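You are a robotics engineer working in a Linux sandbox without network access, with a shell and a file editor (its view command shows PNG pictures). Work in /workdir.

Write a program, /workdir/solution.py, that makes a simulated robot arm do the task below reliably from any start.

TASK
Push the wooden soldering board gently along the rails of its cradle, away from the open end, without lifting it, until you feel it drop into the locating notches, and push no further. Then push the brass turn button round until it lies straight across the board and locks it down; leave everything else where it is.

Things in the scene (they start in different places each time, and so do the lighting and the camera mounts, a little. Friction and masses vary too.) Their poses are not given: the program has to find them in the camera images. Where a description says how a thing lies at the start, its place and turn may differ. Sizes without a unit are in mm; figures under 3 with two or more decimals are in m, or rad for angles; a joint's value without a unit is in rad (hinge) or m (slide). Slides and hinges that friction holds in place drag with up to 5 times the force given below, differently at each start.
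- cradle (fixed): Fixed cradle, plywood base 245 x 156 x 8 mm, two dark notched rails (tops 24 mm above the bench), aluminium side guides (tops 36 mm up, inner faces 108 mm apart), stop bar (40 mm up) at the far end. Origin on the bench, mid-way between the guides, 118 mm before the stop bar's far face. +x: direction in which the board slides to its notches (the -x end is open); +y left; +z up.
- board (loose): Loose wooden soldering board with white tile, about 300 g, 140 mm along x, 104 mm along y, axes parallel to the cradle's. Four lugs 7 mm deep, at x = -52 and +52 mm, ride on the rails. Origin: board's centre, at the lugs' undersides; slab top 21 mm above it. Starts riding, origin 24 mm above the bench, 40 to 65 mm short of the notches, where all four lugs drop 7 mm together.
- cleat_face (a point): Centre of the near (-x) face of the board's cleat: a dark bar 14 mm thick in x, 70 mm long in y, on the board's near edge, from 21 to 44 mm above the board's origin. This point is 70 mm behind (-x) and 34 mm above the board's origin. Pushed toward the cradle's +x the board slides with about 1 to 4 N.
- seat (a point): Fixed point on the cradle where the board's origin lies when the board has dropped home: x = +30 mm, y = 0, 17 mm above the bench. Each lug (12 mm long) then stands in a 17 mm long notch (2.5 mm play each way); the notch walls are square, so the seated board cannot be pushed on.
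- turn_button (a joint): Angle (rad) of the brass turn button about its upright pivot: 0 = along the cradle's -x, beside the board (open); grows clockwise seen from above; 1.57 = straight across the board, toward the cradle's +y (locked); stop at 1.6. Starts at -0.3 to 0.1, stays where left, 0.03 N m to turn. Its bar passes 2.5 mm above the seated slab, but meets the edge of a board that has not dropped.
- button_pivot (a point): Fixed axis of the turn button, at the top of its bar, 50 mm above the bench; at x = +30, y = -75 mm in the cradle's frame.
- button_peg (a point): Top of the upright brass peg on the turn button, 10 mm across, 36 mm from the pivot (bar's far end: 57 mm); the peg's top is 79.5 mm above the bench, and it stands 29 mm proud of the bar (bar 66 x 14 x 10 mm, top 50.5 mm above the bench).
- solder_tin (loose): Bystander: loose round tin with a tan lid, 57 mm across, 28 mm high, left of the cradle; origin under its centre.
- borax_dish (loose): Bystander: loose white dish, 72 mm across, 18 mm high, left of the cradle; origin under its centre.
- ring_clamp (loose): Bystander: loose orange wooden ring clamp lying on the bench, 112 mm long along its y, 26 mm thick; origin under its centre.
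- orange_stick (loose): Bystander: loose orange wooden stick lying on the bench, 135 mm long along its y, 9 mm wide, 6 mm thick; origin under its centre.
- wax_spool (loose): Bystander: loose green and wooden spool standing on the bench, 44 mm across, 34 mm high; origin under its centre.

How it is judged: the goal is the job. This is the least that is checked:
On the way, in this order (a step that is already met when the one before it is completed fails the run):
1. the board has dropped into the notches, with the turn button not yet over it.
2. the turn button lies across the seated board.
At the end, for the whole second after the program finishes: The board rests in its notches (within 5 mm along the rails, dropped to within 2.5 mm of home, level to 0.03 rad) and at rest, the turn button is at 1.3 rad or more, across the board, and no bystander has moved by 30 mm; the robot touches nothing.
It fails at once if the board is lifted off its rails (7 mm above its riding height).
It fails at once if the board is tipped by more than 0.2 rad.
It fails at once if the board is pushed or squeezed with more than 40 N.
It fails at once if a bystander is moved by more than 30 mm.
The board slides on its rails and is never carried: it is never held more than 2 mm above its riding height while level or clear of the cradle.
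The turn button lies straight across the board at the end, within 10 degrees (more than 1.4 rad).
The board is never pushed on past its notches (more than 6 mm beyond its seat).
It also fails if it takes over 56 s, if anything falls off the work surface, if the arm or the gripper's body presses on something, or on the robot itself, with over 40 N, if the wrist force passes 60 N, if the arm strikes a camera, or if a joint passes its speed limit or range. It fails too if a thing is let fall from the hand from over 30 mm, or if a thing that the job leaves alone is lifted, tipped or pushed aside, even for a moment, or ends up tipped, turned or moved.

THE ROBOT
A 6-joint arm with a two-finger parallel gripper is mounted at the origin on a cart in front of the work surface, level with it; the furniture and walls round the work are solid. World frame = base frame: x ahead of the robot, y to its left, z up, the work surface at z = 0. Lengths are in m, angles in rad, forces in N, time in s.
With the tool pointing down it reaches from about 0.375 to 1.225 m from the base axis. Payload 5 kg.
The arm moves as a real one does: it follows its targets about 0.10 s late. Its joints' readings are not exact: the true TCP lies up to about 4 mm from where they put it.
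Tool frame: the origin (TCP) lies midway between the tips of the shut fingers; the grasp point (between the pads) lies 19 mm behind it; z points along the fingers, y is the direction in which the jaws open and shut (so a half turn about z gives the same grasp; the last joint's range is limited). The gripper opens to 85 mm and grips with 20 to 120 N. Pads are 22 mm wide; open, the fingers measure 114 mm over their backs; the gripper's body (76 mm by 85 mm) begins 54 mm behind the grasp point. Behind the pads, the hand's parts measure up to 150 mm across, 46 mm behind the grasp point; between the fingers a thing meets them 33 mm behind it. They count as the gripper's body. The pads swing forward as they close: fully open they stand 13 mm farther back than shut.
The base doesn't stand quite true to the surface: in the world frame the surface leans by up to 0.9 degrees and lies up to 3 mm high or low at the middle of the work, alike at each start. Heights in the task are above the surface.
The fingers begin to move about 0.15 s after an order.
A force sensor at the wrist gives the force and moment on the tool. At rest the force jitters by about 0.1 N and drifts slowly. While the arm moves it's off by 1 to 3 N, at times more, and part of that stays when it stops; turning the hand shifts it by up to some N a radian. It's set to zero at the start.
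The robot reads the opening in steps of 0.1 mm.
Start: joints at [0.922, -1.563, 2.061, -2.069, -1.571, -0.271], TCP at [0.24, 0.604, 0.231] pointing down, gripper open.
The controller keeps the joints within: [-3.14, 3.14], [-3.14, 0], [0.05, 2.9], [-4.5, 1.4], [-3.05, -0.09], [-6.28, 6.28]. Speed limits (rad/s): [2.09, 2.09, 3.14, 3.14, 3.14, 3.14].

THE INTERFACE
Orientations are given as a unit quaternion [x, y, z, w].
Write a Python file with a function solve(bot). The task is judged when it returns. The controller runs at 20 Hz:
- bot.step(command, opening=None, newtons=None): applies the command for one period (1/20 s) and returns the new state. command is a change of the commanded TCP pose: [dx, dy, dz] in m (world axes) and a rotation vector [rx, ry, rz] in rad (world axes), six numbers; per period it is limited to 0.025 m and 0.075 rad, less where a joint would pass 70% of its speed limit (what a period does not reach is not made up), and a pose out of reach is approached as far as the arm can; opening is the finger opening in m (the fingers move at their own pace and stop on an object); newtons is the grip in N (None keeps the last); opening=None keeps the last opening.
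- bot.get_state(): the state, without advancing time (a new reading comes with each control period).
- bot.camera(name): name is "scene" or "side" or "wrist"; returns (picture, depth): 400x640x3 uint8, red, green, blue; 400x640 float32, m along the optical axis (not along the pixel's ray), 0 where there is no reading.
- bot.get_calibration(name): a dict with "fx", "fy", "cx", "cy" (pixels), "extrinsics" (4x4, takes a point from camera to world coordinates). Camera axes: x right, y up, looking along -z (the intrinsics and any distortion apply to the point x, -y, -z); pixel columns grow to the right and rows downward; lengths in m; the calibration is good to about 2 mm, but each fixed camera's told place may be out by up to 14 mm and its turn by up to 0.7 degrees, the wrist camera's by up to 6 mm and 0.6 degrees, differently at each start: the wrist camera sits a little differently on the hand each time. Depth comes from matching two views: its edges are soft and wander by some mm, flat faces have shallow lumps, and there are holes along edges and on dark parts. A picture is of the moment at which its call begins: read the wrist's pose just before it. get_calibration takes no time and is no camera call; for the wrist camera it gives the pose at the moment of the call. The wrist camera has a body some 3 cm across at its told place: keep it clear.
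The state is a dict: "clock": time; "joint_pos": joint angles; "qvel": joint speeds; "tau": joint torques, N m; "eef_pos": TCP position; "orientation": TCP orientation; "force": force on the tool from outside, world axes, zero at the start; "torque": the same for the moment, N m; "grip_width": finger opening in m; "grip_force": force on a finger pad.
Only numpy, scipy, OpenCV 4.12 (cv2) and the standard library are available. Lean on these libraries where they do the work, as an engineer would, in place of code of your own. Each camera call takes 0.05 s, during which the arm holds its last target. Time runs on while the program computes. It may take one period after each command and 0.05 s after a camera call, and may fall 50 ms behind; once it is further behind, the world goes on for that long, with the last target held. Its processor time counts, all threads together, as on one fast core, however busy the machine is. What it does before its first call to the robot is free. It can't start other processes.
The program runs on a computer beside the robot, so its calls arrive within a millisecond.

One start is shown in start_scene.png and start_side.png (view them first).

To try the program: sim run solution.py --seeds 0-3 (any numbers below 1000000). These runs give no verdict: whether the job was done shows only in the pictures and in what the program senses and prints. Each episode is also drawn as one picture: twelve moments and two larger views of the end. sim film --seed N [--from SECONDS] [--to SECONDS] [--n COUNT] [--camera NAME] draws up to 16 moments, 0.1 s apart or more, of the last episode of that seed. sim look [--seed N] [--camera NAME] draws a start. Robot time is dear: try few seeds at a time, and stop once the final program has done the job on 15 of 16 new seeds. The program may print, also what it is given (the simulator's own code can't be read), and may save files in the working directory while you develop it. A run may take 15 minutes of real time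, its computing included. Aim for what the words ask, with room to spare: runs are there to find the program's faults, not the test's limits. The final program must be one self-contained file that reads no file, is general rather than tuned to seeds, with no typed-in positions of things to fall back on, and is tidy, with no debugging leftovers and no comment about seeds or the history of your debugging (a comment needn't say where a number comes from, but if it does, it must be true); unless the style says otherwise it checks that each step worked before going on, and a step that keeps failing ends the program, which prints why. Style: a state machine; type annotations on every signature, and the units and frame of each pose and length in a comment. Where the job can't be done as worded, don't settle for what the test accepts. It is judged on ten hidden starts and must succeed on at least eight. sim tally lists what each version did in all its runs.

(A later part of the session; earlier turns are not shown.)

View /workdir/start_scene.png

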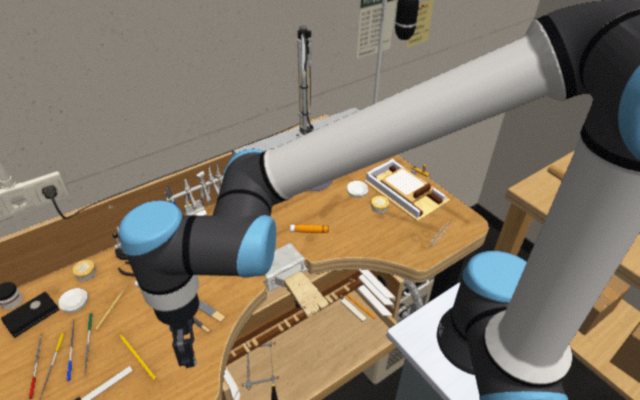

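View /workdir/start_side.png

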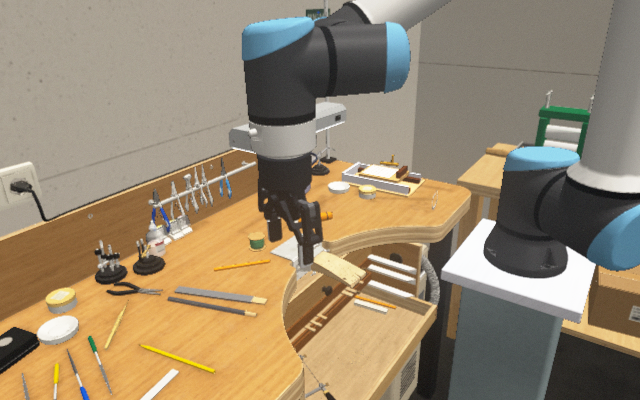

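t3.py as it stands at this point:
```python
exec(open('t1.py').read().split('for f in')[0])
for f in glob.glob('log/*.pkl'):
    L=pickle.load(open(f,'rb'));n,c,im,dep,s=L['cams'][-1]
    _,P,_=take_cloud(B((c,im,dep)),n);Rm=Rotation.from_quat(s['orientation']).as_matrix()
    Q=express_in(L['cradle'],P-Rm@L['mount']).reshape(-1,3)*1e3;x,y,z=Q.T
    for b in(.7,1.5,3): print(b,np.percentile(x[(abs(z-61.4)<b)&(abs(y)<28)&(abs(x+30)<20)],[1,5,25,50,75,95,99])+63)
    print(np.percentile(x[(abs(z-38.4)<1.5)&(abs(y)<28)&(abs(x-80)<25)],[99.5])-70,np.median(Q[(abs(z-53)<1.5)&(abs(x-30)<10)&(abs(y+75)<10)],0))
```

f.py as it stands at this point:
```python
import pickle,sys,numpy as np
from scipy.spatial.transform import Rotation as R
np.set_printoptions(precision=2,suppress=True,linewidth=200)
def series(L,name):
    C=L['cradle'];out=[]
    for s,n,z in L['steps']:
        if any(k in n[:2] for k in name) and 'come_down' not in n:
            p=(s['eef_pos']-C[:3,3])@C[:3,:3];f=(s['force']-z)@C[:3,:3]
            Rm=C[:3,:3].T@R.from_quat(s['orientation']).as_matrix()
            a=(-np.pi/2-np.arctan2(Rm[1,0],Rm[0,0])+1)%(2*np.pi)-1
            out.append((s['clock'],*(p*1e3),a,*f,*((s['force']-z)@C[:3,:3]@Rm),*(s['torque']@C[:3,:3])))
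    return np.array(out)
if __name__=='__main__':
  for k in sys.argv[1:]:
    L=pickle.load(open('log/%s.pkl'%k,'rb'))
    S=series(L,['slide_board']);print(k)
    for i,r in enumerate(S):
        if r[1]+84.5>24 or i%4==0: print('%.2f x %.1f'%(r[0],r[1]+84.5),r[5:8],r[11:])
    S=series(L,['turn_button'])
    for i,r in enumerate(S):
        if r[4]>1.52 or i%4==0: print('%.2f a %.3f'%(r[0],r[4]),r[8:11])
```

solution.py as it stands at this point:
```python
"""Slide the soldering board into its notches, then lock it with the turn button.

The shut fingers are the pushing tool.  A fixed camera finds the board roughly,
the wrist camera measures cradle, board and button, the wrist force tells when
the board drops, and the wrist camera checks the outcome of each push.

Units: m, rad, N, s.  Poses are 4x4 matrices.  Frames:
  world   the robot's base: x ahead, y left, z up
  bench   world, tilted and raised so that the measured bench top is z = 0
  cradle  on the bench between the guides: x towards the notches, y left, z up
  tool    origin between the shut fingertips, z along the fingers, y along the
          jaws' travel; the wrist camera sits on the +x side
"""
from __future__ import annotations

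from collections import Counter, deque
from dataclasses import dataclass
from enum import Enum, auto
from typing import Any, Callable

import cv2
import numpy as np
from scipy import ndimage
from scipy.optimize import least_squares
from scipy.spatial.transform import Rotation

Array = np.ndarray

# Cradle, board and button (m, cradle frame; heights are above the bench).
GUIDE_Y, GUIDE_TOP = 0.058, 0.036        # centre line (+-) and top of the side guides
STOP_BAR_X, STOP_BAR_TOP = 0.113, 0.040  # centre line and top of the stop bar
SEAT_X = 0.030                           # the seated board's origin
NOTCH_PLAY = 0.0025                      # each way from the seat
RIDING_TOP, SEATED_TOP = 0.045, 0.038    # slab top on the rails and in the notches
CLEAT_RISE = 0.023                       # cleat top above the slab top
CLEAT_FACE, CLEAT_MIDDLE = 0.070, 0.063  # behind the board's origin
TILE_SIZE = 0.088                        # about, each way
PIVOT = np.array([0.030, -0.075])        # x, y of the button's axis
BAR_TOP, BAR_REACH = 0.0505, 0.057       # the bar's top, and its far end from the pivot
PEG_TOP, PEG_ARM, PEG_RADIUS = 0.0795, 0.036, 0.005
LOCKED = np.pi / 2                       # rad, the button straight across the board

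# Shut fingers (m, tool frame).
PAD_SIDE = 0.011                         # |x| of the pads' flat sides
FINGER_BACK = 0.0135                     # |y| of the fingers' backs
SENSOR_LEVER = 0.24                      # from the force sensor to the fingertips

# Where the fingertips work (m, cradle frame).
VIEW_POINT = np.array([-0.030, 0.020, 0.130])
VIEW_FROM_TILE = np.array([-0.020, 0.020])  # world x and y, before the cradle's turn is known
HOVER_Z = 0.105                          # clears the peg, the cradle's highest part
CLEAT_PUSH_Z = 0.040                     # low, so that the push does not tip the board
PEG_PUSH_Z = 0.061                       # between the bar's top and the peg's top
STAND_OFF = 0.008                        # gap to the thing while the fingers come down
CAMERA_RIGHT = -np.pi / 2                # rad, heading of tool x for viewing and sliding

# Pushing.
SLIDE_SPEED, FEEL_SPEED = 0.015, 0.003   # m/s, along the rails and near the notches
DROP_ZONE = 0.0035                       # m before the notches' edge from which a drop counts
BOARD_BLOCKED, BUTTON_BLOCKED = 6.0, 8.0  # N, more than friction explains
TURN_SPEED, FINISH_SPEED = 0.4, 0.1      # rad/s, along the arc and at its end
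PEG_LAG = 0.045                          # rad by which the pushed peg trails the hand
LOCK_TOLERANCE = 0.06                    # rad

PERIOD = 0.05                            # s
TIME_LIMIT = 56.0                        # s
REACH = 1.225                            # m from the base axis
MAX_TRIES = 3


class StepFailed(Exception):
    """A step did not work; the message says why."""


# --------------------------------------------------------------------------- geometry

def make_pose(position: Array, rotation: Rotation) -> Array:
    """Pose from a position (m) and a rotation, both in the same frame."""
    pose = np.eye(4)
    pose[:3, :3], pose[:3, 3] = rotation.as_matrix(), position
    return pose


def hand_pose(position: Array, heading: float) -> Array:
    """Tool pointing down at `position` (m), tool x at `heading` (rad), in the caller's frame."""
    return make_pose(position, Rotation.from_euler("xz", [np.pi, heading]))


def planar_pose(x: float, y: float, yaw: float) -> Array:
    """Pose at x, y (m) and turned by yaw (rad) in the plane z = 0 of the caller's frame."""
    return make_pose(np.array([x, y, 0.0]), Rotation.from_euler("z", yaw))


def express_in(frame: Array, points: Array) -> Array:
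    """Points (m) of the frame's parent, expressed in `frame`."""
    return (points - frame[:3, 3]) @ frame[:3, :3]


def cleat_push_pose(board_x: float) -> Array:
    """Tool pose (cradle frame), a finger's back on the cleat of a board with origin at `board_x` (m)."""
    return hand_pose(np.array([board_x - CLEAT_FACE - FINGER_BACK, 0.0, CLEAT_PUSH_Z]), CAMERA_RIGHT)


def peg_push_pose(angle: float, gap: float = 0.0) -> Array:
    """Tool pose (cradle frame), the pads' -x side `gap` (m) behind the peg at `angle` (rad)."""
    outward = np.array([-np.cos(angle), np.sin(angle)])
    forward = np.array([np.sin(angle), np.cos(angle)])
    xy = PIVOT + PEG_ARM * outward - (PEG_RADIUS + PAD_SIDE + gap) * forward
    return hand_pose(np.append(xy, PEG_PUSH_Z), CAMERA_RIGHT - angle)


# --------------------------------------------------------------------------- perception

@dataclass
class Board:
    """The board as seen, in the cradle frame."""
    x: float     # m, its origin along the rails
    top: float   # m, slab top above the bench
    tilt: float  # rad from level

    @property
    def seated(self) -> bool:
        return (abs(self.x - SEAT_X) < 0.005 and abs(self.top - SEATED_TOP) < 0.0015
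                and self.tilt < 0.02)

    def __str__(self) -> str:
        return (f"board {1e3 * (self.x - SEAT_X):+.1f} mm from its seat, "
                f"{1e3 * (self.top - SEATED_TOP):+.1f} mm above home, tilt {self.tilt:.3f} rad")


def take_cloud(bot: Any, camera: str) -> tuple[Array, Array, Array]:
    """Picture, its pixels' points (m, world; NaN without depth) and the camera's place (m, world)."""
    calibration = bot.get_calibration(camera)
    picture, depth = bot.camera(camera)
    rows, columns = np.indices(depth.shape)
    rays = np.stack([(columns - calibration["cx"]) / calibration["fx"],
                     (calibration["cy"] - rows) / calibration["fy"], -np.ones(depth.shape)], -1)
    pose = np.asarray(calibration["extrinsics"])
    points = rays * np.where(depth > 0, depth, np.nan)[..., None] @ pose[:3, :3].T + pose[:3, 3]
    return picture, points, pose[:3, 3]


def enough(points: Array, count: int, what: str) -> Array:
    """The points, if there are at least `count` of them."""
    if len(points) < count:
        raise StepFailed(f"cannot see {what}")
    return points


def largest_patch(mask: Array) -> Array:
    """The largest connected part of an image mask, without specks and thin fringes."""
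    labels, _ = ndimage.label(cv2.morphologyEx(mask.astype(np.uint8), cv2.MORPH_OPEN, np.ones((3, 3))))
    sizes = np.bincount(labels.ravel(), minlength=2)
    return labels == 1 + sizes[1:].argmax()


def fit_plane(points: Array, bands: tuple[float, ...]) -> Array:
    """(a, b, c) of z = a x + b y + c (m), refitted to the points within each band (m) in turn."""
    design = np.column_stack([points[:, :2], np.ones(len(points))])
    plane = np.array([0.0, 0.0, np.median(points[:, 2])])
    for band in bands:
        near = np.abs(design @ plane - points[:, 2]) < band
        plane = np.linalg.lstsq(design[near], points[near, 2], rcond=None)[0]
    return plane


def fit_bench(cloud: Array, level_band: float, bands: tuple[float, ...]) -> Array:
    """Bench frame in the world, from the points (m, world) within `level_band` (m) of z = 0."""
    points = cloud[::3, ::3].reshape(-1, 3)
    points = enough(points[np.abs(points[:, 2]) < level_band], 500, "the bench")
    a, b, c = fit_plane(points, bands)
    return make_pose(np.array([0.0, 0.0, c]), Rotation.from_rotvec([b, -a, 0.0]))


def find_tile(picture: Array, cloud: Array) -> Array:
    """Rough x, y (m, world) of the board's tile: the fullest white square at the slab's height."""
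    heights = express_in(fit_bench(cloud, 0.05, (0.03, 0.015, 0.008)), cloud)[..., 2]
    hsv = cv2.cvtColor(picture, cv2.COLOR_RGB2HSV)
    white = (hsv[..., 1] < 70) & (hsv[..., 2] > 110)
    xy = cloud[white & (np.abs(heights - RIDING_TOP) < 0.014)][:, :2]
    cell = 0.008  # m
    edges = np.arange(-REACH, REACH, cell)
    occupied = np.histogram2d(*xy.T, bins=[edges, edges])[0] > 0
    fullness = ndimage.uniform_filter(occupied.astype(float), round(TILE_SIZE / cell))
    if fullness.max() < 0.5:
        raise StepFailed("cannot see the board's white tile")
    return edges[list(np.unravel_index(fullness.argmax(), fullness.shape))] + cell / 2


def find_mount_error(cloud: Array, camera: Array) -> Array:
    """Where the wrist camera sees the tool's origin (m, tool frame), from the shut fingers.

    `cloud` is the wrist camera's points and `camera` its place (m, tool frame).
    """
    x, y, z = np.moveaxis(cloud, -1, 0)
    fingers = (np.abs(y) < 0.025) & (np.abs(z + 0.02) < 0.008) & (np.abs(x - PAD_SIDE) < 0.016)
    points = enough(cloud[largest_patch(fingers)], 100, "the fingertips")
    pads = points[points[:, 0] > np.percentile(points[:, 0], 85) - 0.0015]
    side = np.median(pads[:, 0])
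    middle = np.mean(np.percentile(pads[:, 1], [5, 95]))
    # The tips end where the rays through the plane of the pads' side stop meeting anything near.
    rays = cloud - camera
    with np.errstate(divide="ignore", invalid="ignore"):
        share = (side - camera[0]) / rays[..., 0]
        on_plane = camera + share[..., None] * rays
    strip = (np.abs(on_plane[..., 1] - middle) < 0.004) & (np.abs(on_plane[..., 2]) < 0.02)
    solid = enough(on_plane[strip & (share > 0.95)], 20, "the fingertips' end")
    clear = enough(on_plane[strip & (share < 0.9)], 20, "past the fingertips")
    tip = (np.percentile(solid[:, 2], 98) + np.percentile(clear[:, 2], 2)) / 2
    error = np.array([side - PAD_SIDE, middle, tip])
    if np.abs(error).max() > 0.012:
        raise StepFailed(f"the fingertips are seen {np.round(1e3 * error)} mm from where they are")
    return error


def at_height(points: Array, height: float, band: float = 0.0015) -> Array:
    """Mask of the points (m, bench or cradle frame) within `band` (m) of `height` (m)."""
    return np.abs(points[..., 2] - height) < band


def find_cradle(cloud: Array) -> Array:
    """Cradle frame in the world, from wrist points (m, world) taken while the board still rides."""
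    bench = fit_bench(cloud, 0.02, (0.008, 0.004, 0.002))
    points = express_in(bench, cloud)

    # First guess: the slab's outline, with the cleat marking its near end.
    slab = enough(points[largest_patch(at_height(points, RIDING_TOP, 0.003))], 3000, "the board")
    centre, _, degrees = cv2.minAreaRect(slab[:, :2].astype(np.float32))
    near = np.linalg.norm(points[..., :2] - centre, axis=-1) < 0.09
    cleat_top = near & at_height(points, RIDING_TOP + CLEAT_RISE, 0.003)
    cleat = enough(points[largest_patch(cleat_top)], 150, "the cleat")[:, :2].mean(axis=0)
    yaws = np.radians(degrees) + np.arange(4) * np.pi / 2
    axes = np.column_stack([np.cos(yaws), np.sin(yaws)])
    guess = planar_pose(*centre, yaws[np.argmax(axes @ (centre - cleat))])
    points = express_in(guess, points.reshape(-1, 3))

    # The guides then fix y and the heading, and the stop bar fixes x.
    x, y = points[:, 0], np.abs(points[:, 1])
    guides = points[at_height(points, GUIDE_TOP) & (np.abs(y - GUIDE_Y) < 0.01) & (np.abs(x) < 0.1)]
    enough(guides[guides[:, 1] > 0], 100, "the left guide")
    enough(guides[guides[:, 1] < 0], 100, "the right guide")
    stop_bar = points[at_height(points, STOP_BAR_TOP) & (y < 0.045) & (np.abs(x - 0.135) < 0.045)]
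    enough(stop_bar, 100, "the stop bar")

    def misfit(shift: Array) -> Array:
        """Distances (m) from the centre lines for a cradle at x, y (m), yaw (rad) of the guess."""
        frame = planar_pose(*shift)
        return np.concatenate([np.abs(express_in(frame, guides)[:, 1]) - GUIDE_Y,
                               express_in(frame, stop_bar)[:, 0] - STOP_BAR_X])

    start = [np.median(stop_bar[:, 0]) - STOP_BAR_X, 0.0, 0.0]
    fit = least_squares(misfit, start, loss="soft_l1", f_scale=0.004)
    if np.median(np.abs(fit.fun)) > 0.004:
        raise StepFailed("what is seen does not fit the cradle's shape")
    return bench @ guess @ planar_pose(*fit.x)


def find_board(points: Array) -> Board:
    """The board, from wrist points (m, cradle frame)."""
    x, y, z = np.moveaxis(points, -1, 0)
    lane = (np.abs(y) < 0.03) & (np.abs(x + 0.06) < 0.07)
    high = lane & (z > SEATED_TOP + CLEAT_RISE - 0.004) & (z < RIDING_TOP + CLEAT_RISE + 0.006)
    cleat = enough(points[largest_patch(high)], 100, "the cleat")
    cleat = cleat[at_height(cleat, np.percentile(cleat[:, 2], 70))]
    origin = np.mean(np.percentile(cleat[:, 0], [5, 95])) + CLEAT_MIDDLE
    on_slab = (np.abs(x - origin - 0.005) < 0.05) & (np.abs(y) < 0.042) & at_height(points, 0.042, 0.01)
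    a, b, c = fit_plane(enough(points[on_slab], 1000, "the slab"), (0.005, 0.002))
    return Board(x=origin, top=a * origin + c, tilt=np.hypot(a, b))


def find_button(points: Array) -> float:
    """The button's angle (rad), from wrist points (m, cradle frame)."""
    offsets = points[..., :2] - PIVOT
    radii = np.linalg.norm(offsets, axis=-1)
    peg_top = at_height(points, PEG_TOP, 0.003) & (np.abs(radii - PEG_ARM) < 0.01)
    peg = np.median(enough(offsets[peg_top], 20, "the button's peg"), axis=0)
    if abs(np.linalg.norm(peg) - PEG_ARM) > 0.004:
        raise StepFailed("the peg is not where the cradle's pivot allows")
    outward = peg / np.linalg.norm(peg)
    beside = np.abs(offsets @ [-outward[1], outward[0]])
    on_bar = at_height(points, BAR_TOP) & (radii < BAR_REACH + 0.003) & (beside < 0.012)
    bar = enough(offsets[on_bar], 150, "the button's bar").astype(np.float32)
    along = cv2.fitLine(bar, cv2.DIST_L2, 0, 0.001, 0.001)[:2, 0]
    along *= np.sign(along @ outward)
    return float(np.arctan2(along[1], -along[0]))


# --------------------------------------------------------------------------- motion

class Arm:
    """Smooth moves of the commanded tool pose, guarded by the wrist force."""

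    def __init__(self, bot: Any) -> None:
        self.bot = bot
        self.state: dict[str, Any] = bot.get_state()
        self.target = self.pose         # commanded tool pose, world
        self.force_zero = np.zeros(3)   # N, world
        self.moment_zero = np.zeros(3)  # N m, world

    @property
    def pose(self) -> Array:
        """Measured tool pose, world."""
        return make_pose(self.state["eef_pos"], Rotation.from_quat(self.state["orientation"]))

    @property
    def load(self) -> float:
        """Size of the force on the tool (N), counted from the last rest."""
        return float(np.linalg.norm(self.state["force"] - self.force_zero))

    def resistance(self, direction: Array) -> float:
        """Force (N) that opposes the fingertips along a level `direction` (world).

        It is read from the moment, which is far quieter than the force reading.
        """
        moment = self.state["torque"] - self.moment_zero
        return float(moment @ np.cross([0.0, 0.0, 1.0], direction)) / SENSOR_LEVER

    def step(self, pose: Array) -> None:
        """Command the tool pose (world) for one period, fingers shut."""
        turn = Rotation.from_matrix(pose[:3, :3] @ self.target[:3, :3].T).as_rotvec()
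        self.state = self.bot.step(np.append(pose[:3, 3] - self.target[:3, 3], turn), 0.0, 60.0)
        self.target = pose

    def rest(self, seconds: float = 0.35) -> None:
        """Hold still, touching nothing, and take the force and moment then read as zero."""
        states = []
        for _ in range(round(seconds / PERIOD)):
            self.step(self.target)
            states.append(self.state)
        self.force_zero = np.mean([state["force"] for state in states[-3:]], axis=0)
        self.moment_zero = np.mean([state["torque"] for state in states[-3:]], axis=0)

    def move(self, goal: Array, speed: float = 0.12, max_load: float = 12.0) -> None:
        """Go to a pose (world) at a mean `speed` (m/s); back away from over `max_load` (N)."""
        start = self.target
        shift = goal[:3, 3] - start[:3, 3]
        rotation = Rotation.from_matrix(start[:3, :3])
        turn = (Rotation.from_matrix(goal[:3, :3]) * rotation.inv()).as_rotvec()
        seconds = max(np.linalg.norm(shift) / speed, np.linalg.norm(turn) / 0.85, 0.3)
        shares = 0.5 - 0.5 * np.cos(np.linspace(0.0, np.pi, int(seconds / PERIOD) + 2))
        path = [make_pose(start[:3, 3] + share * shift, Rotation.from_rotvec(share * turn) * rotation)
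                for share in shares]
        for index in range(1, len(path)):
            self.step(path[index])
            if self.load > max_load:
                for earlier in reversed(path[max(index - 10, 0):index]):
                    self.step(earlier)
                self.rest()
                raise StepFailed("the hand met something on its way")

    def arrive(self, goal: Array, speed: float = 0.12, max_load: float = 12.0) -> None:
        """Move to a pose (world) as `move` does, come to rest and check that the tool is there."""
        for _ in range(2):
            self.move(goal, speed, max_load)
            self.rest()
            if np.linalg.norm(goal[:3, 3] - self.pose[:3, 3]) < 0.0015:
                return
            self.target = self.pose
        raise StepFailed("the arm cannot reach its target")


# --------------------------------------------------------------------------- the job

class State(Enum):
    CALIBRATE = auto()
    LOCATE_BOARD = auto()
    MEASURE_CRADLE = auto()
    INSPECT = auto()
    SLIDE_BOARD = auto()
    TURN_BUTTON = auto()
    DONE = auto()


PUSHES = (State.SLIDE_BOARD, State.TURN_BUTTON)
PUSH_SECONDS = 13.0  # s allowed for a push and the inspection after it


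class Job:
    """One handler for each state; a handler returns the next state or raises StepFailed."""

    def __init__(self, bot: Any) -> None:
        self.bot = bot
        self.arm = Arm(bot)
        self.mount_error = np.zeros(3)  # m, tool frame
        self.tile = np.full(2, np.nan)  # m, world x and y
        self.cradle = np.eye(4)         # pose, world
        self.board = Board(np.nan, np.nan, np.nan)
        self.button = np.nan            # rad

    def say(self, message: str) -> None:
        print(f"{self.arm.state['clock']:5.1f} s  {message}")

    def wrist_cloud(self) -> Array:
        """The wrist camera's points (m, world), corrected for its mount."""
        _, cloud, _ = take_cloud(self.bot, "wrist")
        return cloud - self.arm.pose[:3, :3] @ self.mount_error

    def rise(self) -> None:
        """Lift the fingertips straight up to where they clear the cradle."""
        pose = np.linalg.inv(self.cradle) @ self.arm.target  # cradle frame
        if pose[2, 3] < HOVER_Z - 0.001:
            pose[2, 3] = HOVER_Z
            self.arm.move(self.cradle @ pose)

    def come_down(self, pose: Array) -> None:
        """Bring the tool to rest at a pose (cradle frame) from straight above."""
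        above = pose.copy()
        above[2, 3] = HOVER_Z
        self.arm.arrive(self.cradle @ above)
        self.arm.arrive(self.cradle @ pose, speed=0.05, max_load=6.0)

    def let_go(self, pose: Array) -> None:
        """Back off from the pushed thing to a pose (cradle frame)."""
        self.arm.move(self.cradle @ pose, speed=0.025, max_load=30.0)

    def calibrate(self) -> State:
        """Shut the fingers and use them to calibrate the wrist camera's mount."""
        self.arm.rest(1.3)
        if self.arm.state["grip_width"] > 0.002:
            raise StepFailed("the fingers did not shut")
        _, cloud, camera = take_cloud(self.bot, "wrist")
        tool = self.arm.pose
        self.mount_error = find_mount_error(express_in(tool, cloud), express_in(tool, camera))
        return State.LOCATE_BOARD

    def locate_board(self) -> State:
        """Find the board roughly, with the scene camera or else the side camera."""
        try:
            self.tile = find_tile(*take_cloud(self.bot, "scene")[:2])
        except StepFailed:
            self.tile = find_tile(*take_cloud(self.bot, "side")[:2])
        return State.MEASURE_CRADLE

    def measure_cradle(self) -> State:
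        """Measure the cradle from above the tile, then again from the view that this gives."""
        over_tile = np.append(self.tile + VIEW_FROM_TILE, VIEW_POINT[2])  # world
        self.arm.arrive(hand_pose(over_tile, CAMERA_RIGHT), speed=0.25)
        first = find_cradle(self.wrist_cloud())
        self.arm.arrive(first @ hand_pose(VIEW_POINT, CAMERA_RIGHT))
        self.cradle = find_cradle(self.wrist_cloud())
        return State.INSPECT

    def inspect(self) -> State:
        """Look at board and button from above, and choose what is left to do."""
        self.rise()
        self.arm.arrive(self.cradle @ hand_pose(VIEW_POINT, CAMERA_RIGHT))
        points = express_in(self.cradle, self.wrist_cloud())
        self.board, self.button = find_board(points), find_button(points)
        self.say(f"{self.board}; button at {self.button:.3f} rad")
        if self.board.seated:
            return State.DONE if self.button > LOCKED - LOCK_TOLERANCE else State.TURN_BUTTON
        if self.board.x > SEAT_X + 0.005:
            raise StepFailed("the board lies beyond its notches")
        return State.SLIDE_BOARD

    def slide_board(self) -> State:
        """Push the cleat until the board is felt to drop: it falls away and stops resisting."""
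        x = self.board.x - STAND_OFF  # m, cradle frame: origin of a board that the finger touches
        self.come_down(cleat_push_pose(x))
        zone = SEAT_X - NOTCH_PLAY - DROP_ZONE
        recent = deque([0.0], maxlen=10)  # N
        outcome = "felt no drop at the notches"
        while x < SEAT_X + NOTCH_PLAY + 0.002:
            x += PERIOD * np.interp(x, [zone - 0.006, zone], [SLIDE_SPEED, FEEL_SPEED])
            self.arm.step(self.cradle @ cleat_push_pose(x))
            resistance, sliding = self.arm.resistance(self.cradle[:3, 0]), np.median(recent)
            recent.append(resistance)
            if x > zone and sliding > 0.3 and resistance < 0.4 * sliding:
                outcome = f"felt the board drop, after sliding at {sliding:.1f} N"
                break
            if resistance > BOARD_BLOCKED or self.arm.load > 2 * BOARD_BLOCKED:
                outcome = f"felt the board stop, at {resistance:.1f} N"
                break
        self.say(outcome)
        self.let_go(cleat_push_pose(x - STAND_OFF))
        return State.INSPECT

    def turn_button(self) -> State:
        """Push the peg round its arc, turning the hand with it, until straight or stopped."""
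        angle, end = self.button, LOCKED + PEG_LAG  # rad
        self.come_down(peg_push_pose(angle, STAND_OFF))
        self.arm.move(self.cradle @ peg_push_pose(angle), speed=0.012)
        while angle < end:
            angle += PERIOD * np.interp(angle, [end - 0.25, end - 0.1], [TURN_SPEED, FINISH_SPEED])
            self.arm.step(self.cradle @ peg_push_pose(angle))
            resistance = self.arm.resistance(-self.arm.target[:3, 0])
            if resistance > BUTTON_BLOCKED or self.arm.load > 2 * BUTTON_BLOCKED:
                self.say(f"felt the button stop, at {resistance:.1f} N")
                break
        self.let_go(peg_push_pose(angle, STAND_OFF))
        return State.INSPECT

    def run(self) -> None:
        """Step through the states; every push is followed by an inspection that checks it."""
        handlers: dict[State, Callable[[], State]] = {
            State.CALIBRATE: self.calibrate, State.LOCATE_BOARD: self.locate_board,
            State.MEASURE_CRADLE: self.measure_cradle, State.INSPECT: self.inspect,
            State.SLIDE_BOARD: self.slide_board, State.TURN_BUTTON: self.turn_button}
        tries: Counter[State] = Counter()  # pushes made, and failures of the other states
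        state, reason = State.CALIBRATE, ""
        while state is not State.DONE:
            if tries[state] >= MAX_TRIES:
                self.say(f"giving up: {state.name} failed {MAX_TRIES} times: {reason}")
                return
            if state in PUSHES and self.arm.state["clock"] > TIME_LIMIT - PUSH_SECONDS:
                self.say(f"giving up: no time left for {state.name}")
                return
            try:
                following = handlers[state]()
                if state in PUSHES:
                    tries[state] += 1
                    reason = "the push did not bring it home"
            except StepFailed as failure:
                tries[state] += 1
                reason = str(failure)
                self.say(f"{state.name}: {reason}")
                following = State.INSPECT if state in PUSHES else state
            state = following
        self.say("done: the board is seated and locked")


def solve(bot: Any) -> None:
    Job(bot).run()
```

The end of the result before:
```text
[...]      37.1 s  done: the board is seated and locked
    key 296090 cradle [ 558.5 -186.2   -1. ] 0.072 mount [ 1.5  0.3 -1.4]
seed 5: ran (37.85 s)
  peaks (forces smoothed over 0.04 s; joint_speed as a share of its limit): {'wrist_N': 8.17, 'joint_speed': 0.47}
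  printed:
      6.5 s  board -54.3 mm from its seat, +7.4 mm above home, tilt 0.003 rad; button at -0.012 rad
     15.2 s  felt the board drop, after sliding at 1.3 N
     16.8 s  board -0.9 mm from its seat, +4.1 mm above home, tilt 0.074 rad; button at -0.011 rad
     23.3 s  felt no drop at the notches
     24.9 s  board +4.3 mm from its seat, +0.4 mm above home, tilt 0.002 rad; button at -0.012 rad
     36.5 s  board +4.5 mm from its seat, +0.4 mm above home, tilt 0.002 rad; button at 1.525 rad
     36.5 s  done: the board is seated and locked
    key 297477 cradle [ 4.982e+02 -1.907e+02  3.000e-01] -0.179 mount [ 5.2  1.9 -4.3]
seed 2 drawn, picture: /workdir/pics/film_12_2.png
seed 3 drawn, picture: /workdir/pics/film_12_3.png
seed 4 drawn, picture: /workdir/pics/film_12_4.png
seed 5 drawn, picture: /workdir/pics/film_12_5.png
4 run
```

```bash
cd /workdir; cat > f.py <<'E'
import pickle,sys,numpy as np
from scipy.spatial.transform import Rotation as R
np.set_printoptions(precision=2,suppress=True,linewidth=200)
def series(L,name):
    C=L['cradle'];out=[]
    for s,n,z in L['steps']:
        if any(k in n[:3] for k in name) and 'come_down' not in n:
            p=(s['eef_pos']-C[:3,3])@C[:3,:3];f=(s['force']-z[:3])@C[:3,:3];m=(s['torque']-z[3:])@C[:3,:3]/.24
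            Rm=C[:3,:3].T@R.from_quat(s['orientation']).as_matrix()
            a=(-np.pi/2-np.arctan2(Rm[1,0],Rm[0,0])+1)%(2*np.pi)-1
            out.append((s['clock'],*(p*1e3),a,*f,*(m@Rm),*m))
    return np.array(out)
if __name__=='__main__':
  for k in sys.argv[1:]:
    L=pickle.load(open('log/%s.pkl'%k,'rb'))
    S=series(L,['slide_board']);print(k)
    t=0
    for i,r in enumerate(S):
        if r[0]-t>1: print('\n--')
        t=r[0]
        if r[1]+83.5>26: print('%.1f:%.2f/%.1f'%(r[1]+83.5,r[12],r[7]),end='  ')
    S=series(L,['turn_button']);print('\n turn')
    for i,r in enumerate(S):
        if i%6==0: print('%.2f:%.1f/%.1f'%(r[4],r[9],r[8]),end='  ')
    print()
E
python3 f.py 313522 301331 296090 297477
cat > t3.py <<'E'
exec(open('t1.py').read().split('for f in')[0])
o=[]
for k in '313522 301331 296090 297477'.split():
    L=pickle.load(open('log/%s.pkl'%k,'rb'));r=[]
    for n,c,im,dep,s in L['cams'][5:]:
      _,P,_=take_cloud(B((c,im,dep)),n);Rm=Rotation.from_quat(s['orientation']).as_matrix()
      Q=express_in(L['cradle'],P-Rm@L['mount']);b=find_board(Q);Q=Q.reshape(-1,3)*1e3;x,y,z=Q.T
      m=(abs(y)<40)&(abs(x-b.x*1e3)<50)&(abs(z-42)<9)
      print(k,b,fit_plane(Q[m],(5,2)),np.percentile(x[(abs(z-42)<6)&(abs(y)<28)&(abs(x-b.x*1e3-50)<25)],[99.5])-100,np.median(Q[(abs(z-53)<1.5)&(abs(x-30)<10)&(abs(y+75)<10)],0))
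      r.append(im[40:340,80:520,::-1])
    o.append(np.vstack([r[1],r[-1]]))
cv2.imwrite('a.png',np.hstack(o))
E
python3 t3.py
```

View /workdir/a.png

```text
313522

--
26.0:0.72/0.6  26.2:0.73/0.6  26.4:0.71/0.7  26.5:0.74/0.6  26.7:0.71/0.5  26.8:0.69/0.6  27.0:0.69/0.6  27.1:0.68/0.6  27.3:0.69/0.6  27.4:0.68/0.5  27.6:0.72/0.5  27.7:0.70/0.5  27.9:0.67/0.4  28.0:0.65/0.4  28.2:0.62/0.3  28.3:0.61/-0.0  28.5:-0.03/-0.0  28.6:-0.10/0.0  28.5:-0.19/0.1  27.9:-0.23/0.1  26.8:-0.19/-0.1  
--
26.1:-0.05/-0.4  26.2:-0.03/-0.6  26.4:-0.07/-0.6  26.6:-0.02/-0.5  26.7:-0.04/-0.5  26.8:-0.07/-0.5  27.0:-0.05/-0.6  27.1:-0.03/-0.6  27.3:-0.03/-0.5  27.4:-0.05/-0.6  27.6:-0.05/-0.7  27.8:-0.04/-0.6  27.9:-0.02/-0.6  28.0:-0.06/-0.6  28.2:-0.02/-0.5  28.3:-0.03/-0.4  28.5:-0.05/-0.5  28.6:-0.04/-0.4  28.8:0.52/-0.3  28.9:0.60/-0.2  29.0:-0.05/-0.3  29.2:-0.07/-0.5  29.4:-0.05/-0.5  29.6:0.70/-0.2  29.6:0.67/-0.0  29.8:0.68/-0.0  30.0:0.65/0.1  30.1:0.69/-0.1  30.2:0.66/0.0  30.4:0.65/0.1  30.5:0.67/0.1  30.7:0.68/0.2  30.9:0.71/0.3  31.0:0.69/0.5  31.2:0.69/0.4  31.3:0.71/0.3  31.5:0.70/0.3  31.6:0.74/0.5  31.8:0.72/0.3  31.9:0.72/0.4  32.1:0.72/0.4  32.2:0.72/0.4  32.4:0.74/0.7  32.5:0.75/0.6  32.7:0.75/0.5  32.8:0.74/0.6  33.0:0.76/0.5  33.1:0.74/0.7  33.2:0.74/0.6  33.4:0.75/0.4  33.6:0.76/0.4  33.7:0.75/0.4  33.8:1.94/1.1  34.0:2.54/1.8  34.1:2.97/1.9  34.2:5.12/3.2  34.3:6.92/5.2  34.2:3.12/2.7  33.7:-0.25/-0.4  32.6:-0.15/0.0  31.1:-0.05/-0.5  29.5:0.06/-0.0  28.2:0.17/0.4  
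 turn
-0.19:-0.0/0.0  -0.19:0.0/0.0  -0.19:-0.1/0.0  -0.13:4.0/0.3  -0.01:4.1/-0.1  0.11:4.2/-1.0  0.23:4.3/-2.2  0.35:4.6/-3.7  0.47:4.6/-3.7  0.59:4.6/-3.7  0.71:4.7/-3.8  0.83:4.7/-3.9  0.95:4.7/-4.0  1.07:4.8/-4.1  1.19:4.8/-4.1  1.31:4.8/-4.1  1.42:4.7/-4.0  1.49:4.7/-4.0  1.53:4.7/-4.2  1.56:4.6/-3.7  1.59:4.6/-3.6  1.61:2.0/-1.4  
301331

--
26.0:0.92/-0.7  26.1:0.89/-0.6  26.3:0.88/-0.7  26.4:0.89/-0.7  26.6:0.88/-0.5  26.7:0.88/-0.4  26.9:0.88/-0.5  27.0:0.87/-0.5  27.2:0.87/-0.6  27.3:0.84/-0.7  27.5:0.80/-0.8  27.6:0.79/-0.8  27.8:0.09/-0.4  28.0:-0.11/-0.5  27.8:-0.19/-0.5  27.3:-0.23/0.2  26.1:-0.17/-0.3  
 turn
-0.00:-0.0/-0.0  -0.00:0.0/-0.0  -0.00:-0.1/-0.0  0.06:3.3/0.0  0.18:3.4/-0.1  0.30:3.4/-0.4  0.42:3.4/-0.8  0.54:3.5/-1.4  0.66:3.6/-2.1  0.78:3.7/-2.7  0.90:3.7/-2.8  1.02:3.7/-2.9  1.14:3.8/-2.9  1.26:3.8/-3.0  1.38:3.8/-3.1  1.47:3.8/-3.1  1.51:3.8/-3.3  1.54:3.8/-3.1  1.57:3.8/-3.5  1.60:3.8/-3.4  1.62:-0.0/-0.0  
296090

--
26.1:1.00/0.9  26.2:1.03/0.8  26.4:1.01/0.5  26.5:0.96/0.6  26.7:0.98/0.5  26.8:0.97/0.4  27.0:0.96/0.3  27.1:0.93/0.2  27.3:0.87/0.2  27.4:0.83/-0.0  27.5:0.71/-0.5  27.7:-0.04/-0.5  27.9:0.06/-0.3  27.7:-0.20/-0.1  27.1:-0.20/-0.5  26.0:-0.19/-0.5  
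--
26.1:0.01/0.2  26.3:0.03/0.0  26.4:0.08/0.1  26.6:0.05/0.0  26.7:0.06/0.3  26.9:0.07/0.4  27.0:0.01/0.2  27.2:0.04/0.4  27.3:0.04/0.3  27.5:0.08/0.2  27.6:0.02/0.1  27.8:0.03/0.2  27.9:0.71/0.4  28.0:0.05/0.2  28.2:0.05/0.4  28.4:0.03/0.4  28.5:1.03/0.7  28.6:1.00/1.0  28.8:1.02/1.1  28.9:1.00/1.0  29.1:1.00/1.0  29.2:1.00/1.2  29.4:0.99/1.1  29.5:0.99/1.1  29.7:0.98/1.1  29.8:1.00/0.9  30.0:0.97/0.9  30.1:0.95/0.9  30.3:0.94/0.8  30.4:0.97/0.7  30.6:0.98/1.0  30.7:1.00/0.7  30.9:0.98/0.8  31.0:0.96/0.8  31.2:0.98/0.8  31.3:0.96/0.7  31.5:0.97/0.8  31.6:1.01/0.8  31.8:0.98/0.9  31.9:0.93/0.6  32.1:0.98/0.7  32.2:0.95/0.5  32.4:0.95/0.6  32.5:0.96/0.9  32.7:0.98/0.8  32.8:0.99/0.9  33.0:1.74/1.1  33.0:3.36/3.0  33.2:4.37/4.1  33.3:6.04/5.6  33.3:8.15/7.3  33.2:3.88/4.3  32.7:-0.20/0.3  31.7:-0.18/-0.2  30.2:-0.05/-0.4  28.7:0.08/-0.3  27.3:0.23/0.1  
 turn
-0.20:-0.0/-0.0  -0.20:0.1/-0.0  -0.20:-0.0/-0.0  -0.14:3.0/0.2  -0.02:2.9/0.4  0.10:3.0/0.3  0.22:3.0/0.2  0.34:3.1/-0.0  0.46:3.0/-0.4  0.58:3.1/-0.7  0.70:3.2/-1.3  0.82:3.2/-1.8  0.94:3.3/-2.3  1.06:3.3/-2.3  1.18:3.3/-2.5  1.30:3.3/-2.5  1.42:3.3/-2.6  1.49:3.3/-2.9  1.52:3.3/-2.9  1.55:3.3/-3.1  1.58:3.3/-3.1  1.61:3.2/-3.2  1.62:0.2/0.0  
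297477

--
26.0:1.33/0.9  26.2:1.36/0.8  26.3:1.38/0.7  26.5:1.34/1.0  26.6:1.38/0.8  26.8:1.37/0.8  27.0:1.40/1.0  27.1:1.40/0.7  27.2:1.38/0.8  27.4:1.38/0.6  27.5:1.35/0.8  27.7:1.36/0.7  27.8:1.37/0.9  28.0:1.32/0.6  28.1:1.31/0.7  28.3:1.25/0.7  28.4:1.23/0.5  28.6:1.07/-0.0  28.7:0.14/-0.2  28.9:0.53/-0.3  28.7:0.02/-0.1  28.2:-0.06/-0.7  27.1:-0.04/-1.0  
--
26.1:-0.02/-0.1  26.2:-0.03/-0.1  26.4:-0.04/-0.2  26.5:-0.04/-0.3  26.7:-0.07/-0.2  26.9:-0.03/-0.2  27.0:-0.01/0.0  27.1:-0.01/-0.1  27.3:-0.02/0.0  27.4:0.04/0.0  27.6:-0.03/0.1  27.7:-0.03/0.1  27.9:-0.04/0.1  28.0:-0.09/0.2  28.2:-0.12/0.2  28.4:-0.10/0.1  28.5:-0.10/0.1  28.6:-0.08/0.1  28.8:-0.09/-0.1  28.9:0.77/0.3  29.0:0.96/0.4  29.2:0.92/0.4  29.4:-0.08/-0.0  29.6:-0.10/-0.1  29.7:-0.08/-0.0  29.8:1.18/0.3  29.9:1.19/0.7  30.1:1.13/0.7  30.2:1.12/0.5  30.4:1.12/0.6  30.6:1.14/0.7  30.7:1.13/0.6  30.8:1.16/0.8  31.0:1.20/0.6  31.1:1.20/0.7  31.3:1.18/0.5  31.4:1.16/0.7  31.6:1.17/0.8  31.8:1.15/0.7  31.9:1.20/0.7  32.1:1.23/0.7  32.2:1.24/0.8  32.3:1.21/0.8  32.5:1.21/0.8  32.7:1.23/0.7  32.8:1.24/0.8  33.0:1.24/0.7  33.1:1.23/0.7  33.2:1.24/0.6  33.4:1.25/0.5  33.5:1.27/0.6  33.7:1.34/0.4  33.8:1.27/0.5  34.0:2.04/0.9  34.1:3.81/2.6  34.2:4.57/2.8  34.3:4.97/3.0  34.2:1.72/1.1  33.7:-0.17/-0.5  32.6:-0.12/-0.2  31.1:0.01/-1.0  29.5:0.12/-0.6  28.1:0.18/-0.9  
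 turn
-0.01:0.0/0.0  -0.01:0.0/0.1  -0.01:-0.0/0.1  0.05:4.8/-0.2  0.17:5.0/-0.5  0.29:5.0/-1.4  0.41:5.2/-2.6  0.53:5.6/-4.2  0.65:5.5/-4.7  0.77:5.5/-4.7  0.89:5.7/-4.8  1.01:5.7/-4.8  1.13:5.9/-4.9  1.25:6.0/-5.2  1.37:6.0/-5.6  1.46:6.0/-5.7  1.51:6.2/-6.3  1.54:6.3/-6.6  1.57:6.2/-6.8  1.60:6.2/-6.3  1.62:-0.1/0.0  
313522 board -48.2 mm from its seat, +7.5 mm above home, tilt 0.003 rad [ 0.   -0.   45.59] [-48.38] [ 30.51 -74.76  53.06]
313522 board -1.4 mm from its seat, +4.3 mm above home, tilt 0.074 rad [ 0.   -0.07 42.17] [-1.14] [ 30.37 -74.78  53.  ]
313522 board +3.7 mm from its seat, +0.5 mm above home, tilt 0.003 rad [ 0.    0.   38.38] [8.53] [ 30.77 -74.82  53.08]
313522 board +3.7 mm from its seat, +0.5 mm above home, tilt 0.003 rad [ 0.   -0.   38.36] [8.49] [ 30.51 -74.81  53.07]
301331 board -61.1 mm from its seat, +7.7 mm above home, tilt 0.003 rad [ 0.   -0.   45.77] [-61.85] [ 30.54 -75.13  53.04]
301331 board -1.3 mm from its seat, +0.6 mm above home, tilt 0.002 rad [ 0.   0.  38.5] [-2.69] [ 30.97 -75.06  53.  ]
301331 board -1.3 mm from its seat, +0.7 mm above home, tilt 0.003 rad [ 0.    0.   38.52] [-2.69] [ 30.91 -75.14  53.16]
296090 board -60.9 mm from its seat, +7.7 mm above home, tilt 0.003 rad [ 0.   -0.   45.77] [-61.09] [ 30.75 -74.84  52.82]
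296090 board -1.8 mm from its seat, +4.4 mm above home, tilt 0.073 rad [ 0.    0.07 42.22] [-1.7] [ 30.25 -75.36  53.01]
296090 board +3.4 mm from its seat, +0.6 mm above home, tilt 0.003 rad [ 0.   -0.   38.48] [2.66] [ 30.82 -75.41  52.98]
296090 board +3.4 mm from its seat, +0.7 mm above home, tilt 0.003 rad [ 0.   -0.   38.49] [2.48] [ 31.06 -74.48  52.85]
297477 board -54.3 mm from its seat, +7.4 mm above home, tilt 0.003 rad [ 0.   -0.   45.49] [-55.39] [ 31.51 -74.72  52.77]
297477 board -0.9 mm from its seat, +4.1 mm above home, tilt 0.074 rad [ 0.   -0.07 42.01] [-0.97] [ 31.35 -74.73  52.89]
297477 board +4.3 mm from its seat, +0.4 mm above home, tilt 0.002 rad [ 0.   -0.   38.28] [9.13] [ 31.39 -74.69  52.93]
297477 board +4.5 mm from its seat, +0.4 mm above home, tilt 0.002 rad [ 0.    0.   38.28] [9.4] [ 31.22 -75.18  52.79]
```

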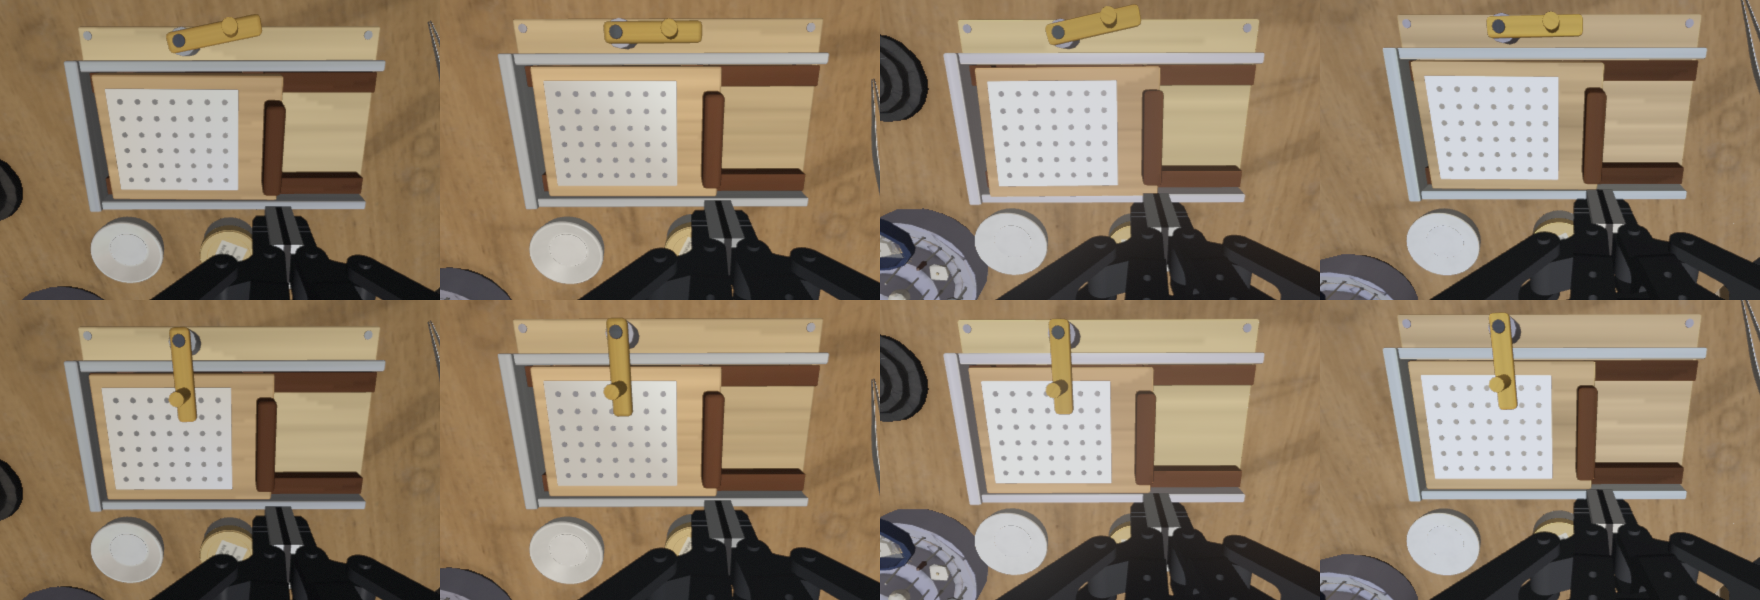

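```bash
cd /workdir; cat > t4.py <<'E'
exec(open('t1.py').read().split('for f in')[0])
import sys
for f in sorted(glob.glob('log/*.pkl')):
    L=pickle.load(open(f,'rb'))
    n,c,im,dep,s=L['cams'][4]
    _,P,_=take_cloud(B((c,im,dep)),n);Rm=Rotation.from_quat(s['orientation']).as_matrix()
    Q=express_in(L['cradle'],P-Rm@L['mount']).reshape(-1,3)*1e3;x,y,z=Q.T
    m=(abs(z-30)<6)&(abs(y)<30)&(abs(x-110)<10)
    out=[f,'wall',m.sum(),np.percentile(x[m],[10,50,90])]
    tcp=np.array([s['eef_pos'] for s,_,_ in L['steps']])[::3]
    for i in(0,2):
        n,c,im,dep,s=L['cams'][i];_,P,_=take_cloud(B((c,im,dep)),n)
        ok=(ndimage.maximum_filter(dep,3)-ndimage.minimum_filter(dep,3))<.04
        q=P[ok&(P[...,0]>.5)&(P[...,0]<.75)&(P[...,2]>.15)&(P[...,2]<.7)&(abs(P[...,1])<.45)]
        d=np.linalg.norm(q[None,:,:2]-tcp[:,None,:2],axis=2);dz=q[None,:,2]-tcp[:,None,2]
        d[(dz<0)]=9;dm=d.min(0);j=np.argsort(dm)[3]
        hsv=cv2.cvtColor(im,cv2.COLOR_RGB2HSV);Qc=express_in(L['cradle'],P)
        t=find_tile(im,P) if n=='scene' else None
        out+=[n,round(dm[j]*1e3),q[j],round(dz[d[:,j].argmin(),j]*1e3)]
        if t is not None:
            m=(np.linalg.norm(P[...,:2]-t,axis=-1)<.03)&(P[...,2]<.1);out+=['SV',np.median(hsv[m],0)[1:],express_in(L['cradle'],np.r_[t,0])[:2]*1e3]
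    print(*out)
E
python3 t4.py
```

```text
log/296090.pkl wall 524 [108.52 109.15 109.74] side 91 [ 0.6  -0.11  0.23] 103 scene 99 [ 0.66 -0.31  0.5 ] 400 SV [  3. 246.] [-27.03   7.1 ]
log/297477.pkl wall 506 [108.81 109.4  109.94] side 126 [ 0.59 -0.11  0.25] 121 scene 181 [ 0.67 -0.3   0.52] 462 SV [  4. 251.] [0.45 1.85]
log/301331.pkl wall 533 [108.81 109.3  109.72] side 148 [ 0.59 -0.09  0.26] 117 scene 158 [ 0.67 -0.3   0.55] 484 SV [ 15. 233.] [-13.92   2.99]
log/313522.pkl wall 513 [108.52 109.15 109.99] side 145 [ 0.61 -0.1   0.26] 127 scene 152 [ 0.66 -0.3   0.46] 402 SV [ 13. 238.] [-15.76  24.2 ]
```

```bash
cd /workdir; python3 - <<'E'
s=open('solution.py').read()
def rep(a,b):
    global s
    assert s.count(a)==1,a
    s=s.replace(a,b)
rep("STOP_BAR_X, STOP_BAR_TOP = 0.113, 0.040  # centre line and top of the stop bar","STOP_BAR_X, STOP_BAR_TOP = 0.108, 0.040  # inner face and top of the stop bar")
rep('''    stop_bar = points[at_height(points, STOP_BAR_TOP) & (y < 0.045) & (np.abs(x - 0.135) < 0.045)]
    enough(stop_bar, 100, "the stop bar")
''','''    ahead = (y < 0.03) & (np.abs(x - 0.135) < 0.045)
    top_x = np.median(enough(x[ahead & at_height(points, STOP_BAR_TOP)], 100, "the stop bar"))
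    face = ahead & at_height(points, STOP_BAR_TOP - 0.010, 0.006) & (np.abs(x - top_x + 0.005) < 0.005)
    stop_bar = enough(points[face], 100, "the stop bar's inner face")
''')
rep('''"""Distances (m) from the centre lines for a cradle at x, y (m), yaw (rad) of the guess."""''','''"""Distances (m) from guides and stop bar, for a cradle at x, y (m), yaw (rad) in the guess."""''')
rep("VIEW_POINT = np.array([-0.030, 0.020, 0.130])\n","VIEW_POINT = np.array([-0.060, 0.015, 0.125])  # on the near side, away from the bench lamp\n")
rep("np.array([-0.020, 0.020])  # world","np.array([-0.045, 0.010])     # world")
rep("HOVER_Z = 0.105 ","HOVER_Z = 0.100 ")
rep("BOARD_BLOCKED, BUTTON_BLOCKED = 6.0, 8.0  # N","NUDGE, EASE = 0.0008, 0.001              # m, on for a half-dropped board, and off it to look\nBOARD_BLOCKED, BUTTON_BLOCKED = 6.0, 9.0 # N")
rep("REACH = 1.225                            # m from the base axis\n","MIN_REACH, MAX_REACH = 0.42, 1.225       # m from the base axis, the first with a margin\n")
rep("np.arange(-REACH, REACH, cell)","np.arange(-MAX_REACH, MAX_REACH, cell)")
rep('''        path = [make_pose(start[:3, 3] + share * shift, Rotation.from_rotvec(share * turn) * rotation)
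                for share in shares]
''','''        places = start[:3, 3] + shares[:, None] * shift
        radii = np.linalg.norm(places[:, :2], axis=1)  # the line bends round the base
        places[:, :2] *= np.maximum(min(MIN_REACH, radii[0], radii[-1]) / radii, 1.0)[:, None]
        path = [make_pose(place, Rotation.from_rotvec(share * turn) * rotation)
                for place, share in zip(places, shares)]
''')
rep('''        return (abs(self.x - SEAT_X) < 0.005 and abs(self.top - SEATED_TOP) < 0.0015
                and self.tilt < 0.02)''','''        return abs(self.x - SEAT_X) < 0.005 and abs(self.top - SEATED_TOP) < 0.002 and self.tilt < 0.02''')
rep('''def find_board(points: Array) -> Board:''','''def measure_slab(points: Array, board_x: float) -> Board:
    """Height and tilt of a board with origin at `board_x` (m), from wrist points (m, cradle frame)."""
    inside = (np.abs(points[..., 0] - board_x - 0.005) < 0.05) & (np.abs(points[..., 1]) < 0.042)
    slab = points[inside & at_height(points, (RIDING_TOP + SEATED_TOP) / 2, 0.01)]
    a, b, c = fit_plane(enough(slab, 1000, "the slab"), (0.005, 0.002))
    return Board(x=board_x, top=a * board_x + c, tilt=np.hypot(a, b))


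def find_board(points: Array) -> Board:''')
a=s.index("    origin = np.mean(np.percentile(cleat");b=s.index("def find_button")
s=s[:a]+"    return measure_slab(points, np.mean(np.percentile(cleat[:, 0], [5, 95])) + CLEAT_MIDDLE)\n\n\n"+s[b:]
a=s.index("    def slide_board");b=s.index("    def turn_button")
s=s[:a]+'''    def push_cleat(self, x: float, end: float) -> tuple[float, Feel]:
        """Push the board's origin from `x` towards `end` (m, cradle frame); return how far, and why.

        A dropping board falls away from the finger, so its resistance vanishes for a moment.
        """
        zone = SEAT_X - NOTCH_PLAY - DROP_ZONE
        recent = deque([0.0], maxlen=10)  # N
        while x < end:
            x += PERIOD * np.interp(x, [zone - 0.006, zone], [SLIDE_SPEED, FEEL_SPEED])
            self.arm.step(self.cradle @ cleat_push_pose(x))
            resistance, sliding = self.arm.resistance(self.cradle[:3, 0]), np.median(recent)
            recent.append(resistance)
            if resistance > BOARD_BLOCKED or self.arm.load > 2 * BOARD_BLOCKED:
                return x, Feel.STOP
            if x > zone and sliding > 0.3 and resistance < 0.5 * sliding:
                return x, Feel.DROP
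        return x, Feel.NOTHING

    def slide_board(self) -> State:
        """Push until the drop is felt, then look: a skewed board drops one side before the other."""
        x = self.board.x - STAND_OFF  # m, cradle frame: origin of a board that the finger touches
        self.come_down(cleat_push_pose(x))
        end = SEAT_X + 0.001
        while True:
            x, feel = self.push_cleat(x, end)
            self.let_go(cleat_push_pose(x - EASE))
            self.arm.rest(0.2)
            board = measure_slab(express_in(self.cradle, self.wrist_cloud()), x)
            self.say(f"felt {feel.value}: {board}")
            if board.seated or feel is Feel.STOP or x > SEAT_X + NOTCH_PLAY:
                break
            x, end = x - EASE, x + NUDGE
        self.let_go(cleat_push_pose(x - STAND_OFF))
        return State.INSPECT

'''+s[b:]
rep('''PUSHES = (''','''class Feel(Enum):
    DROP = "the drop"
    STOP = "a hard stop"
    NOTHING = "no drop"


PUSHES = (''')
rep("PUSH_SECONDS = 13.0","PUSH_SECONDS = 14.0")
open('solution.py','w').write(s)
E
sed -i "s/\['slide_board'\]/['slide_board','push_cleat']/" f.py
mv log/* old/; cat solution.py wrap.txt > dev.py; sim run dev.py --seeds 4-7; python3 t4.py
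```

```text
seed 4: ran (31.2 s)
  peaks (forces smoothed over 0.04 s; joint_speed as a share of its limit): {'wrist_N': 7.58, 'joint_speed': 0.46}
  printed:
      6.5 s  board -62.3 mm from its seat, +7.7 mm above home, tilt 0.003 rad; button at -0.204 rad
     15.2 s  felt the drop: board -3.1 mm from its seat, +4.4 mm above home, tilt 0.074 rad
     16.3 s  felt no drop: board -2.3 mm from its seat, +0.6 mm above home, tilt 0.002 rad
     17.9 s  board -2.5 mm from its seat, +0.6 mm above home, tilt 0.003 rad; button at -0.201 rad
     29.9 s  board -2.5 mm from its seat, +0.6 mm above home, tilt 0.003 rad; button at 1.608 rad
     29.9 s  done: the board is seated and locked
    key 296090 cradle [ 559.5 -185.9   -1.1] 0.073 mount [ 1.5  0.3 -1.4]
seed 5: ran (30.6 s)
  peaks (forces smoothed over 0.04 s; joint_speed as a share of its limit): {'wrist_N': 7.64, 'joint_speed': 0.46}
  printed:
      6.5 s  board -55.4 mm from its seat, +7.4 mm above home, tilt 0.002 rad; button at -0.008 rad
     15.1 s  felt the drop: board -1.9 mm from its seat, +3.4 mm above home, tilt 0.073 rad
     16.2 s  felt no drop: board -1.1 mm from its seat, -0.3 mm above home, tilt 0.002 rad
     17.8 s  board -1.4 mm from its seat, +0.4 mm above home, tilt 0.003 rad; button at -0.012 rad
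     29.2 s  board -1.4 mm from its seat, +0.4 mm above home, tilt 0.003 rad; button at 1.559 rad
     29.2 s  done: the board is seated and locked
    key 297477 cradle [ 4.991e+02 -1.912e+02  2.000e-01] -0.179 mount [ 5.2  1.9 -4.3]
seed 6: ran (29.3 s)
  peaks (forces smoothed over 0.04 s; joint_speed as a share of its limit): {'wrist_N': 3.3, 'joint_speed': 0.45}
  printed:
      6.5 s  board -51.2 mm from its seat, +7.6 mm above home, tilt 0.003 rad; button at -0.150 rad
     14.5 s  felt the drop: board -2.7 mm from its seat, +0.4 mm above home, tilt 0.002 rad
     16.1 s  board -2.6 mm from its seat, +0.6 mm above home, tilt 0.003 rad; button at -0.154 rad
     27.9 s  board -2.5 mm from its seat, +0.6 mm above home, tilt 0.003 rad; button at 1.602 rad
     27.9 s  done: the board is seated and locked
    key 286642 cradle [ 518.5 -177.2   -1.1] -0.071 mount [  0.8   2.  -11.1]
seed 7: ran (31.1 s)
  peaks (forces smoothed over 0.04 s; joint_speed as a share of its limit): {'wrist_N': 10.84, 'joint_speed': 0.47}
  printed:
      6.7 s  board -60.5 mm from its seat, +7.8 mm above home, tilt 0.002 rad; button at -0.232 rad
     15.1 s  felt the drop: board -3.5 mm from its seat, +4.7 mm above home, tilt 0.073 rad
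     16.2 s  felt no drop: board -2.7 mm from its seat, +0.9 mm above home, tilt 0.003 rad
     17.8 s  board -2.9 mm from its seat, +0.7 mm above home, tilt 0.003 rad; button at -0.234 rad
     26.8 s  felt the button stop, at 9.6 N
     29.8 s  board -3.0 mm from its seat, +0.7 mm above home, tilt 0.003 rad; button at 1.605 rad
     29.8 s  done: the board is seated and locked
    key 321685 cradle [ 530.9 -246.5   -0.6] 0.026 mount [ 0.4 -1.1 -7.2]
seed 4 drawn, picture: /workdir/pics/film_16_4.png
seed 5 drawn, picture: /workdir/pics/film_16_5.png
seed 6 drawn, picture: /workdir/pics/film_16_6.png
seed 7 drawn, picture: /workdir/pics/film_16_7.png
4 run
log/286642.pkl wall 734 [107.37 107.99 108.69] side 122 [ 0.59 -0.11  0.26] 158 scene 165 [ 0.69 -0.27  0.52] 464 SV [ 10. 236.] [-4.87 19.9 ]
log/296090.pkl wall 652 [107.36 108.01 108.7 ] side 108 [ 0.6  -0.11  0.23] 115 scene 98 [ 0.66 -0.31  0.5 ] 409 SV [  3. 246.] [-28.05   6.94]
log/297477.pkl wall 670 [107.42 107.98 108.66] side 147 [ 0.6  -0.12  0.27] 205 scene 180 [ 0.67 -0.3   0.52] 462 SV [  4. 251.] [-0.53  2.14]
log/321685.pkl wall 721 [107.32 108.03 108.65] side 175 [ 0.59 -0.01  0.25] 98 scene 110 [ 0.66 -0.3   0.52] 463 SV [  2. 245.] [-39.64  10.58]
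```

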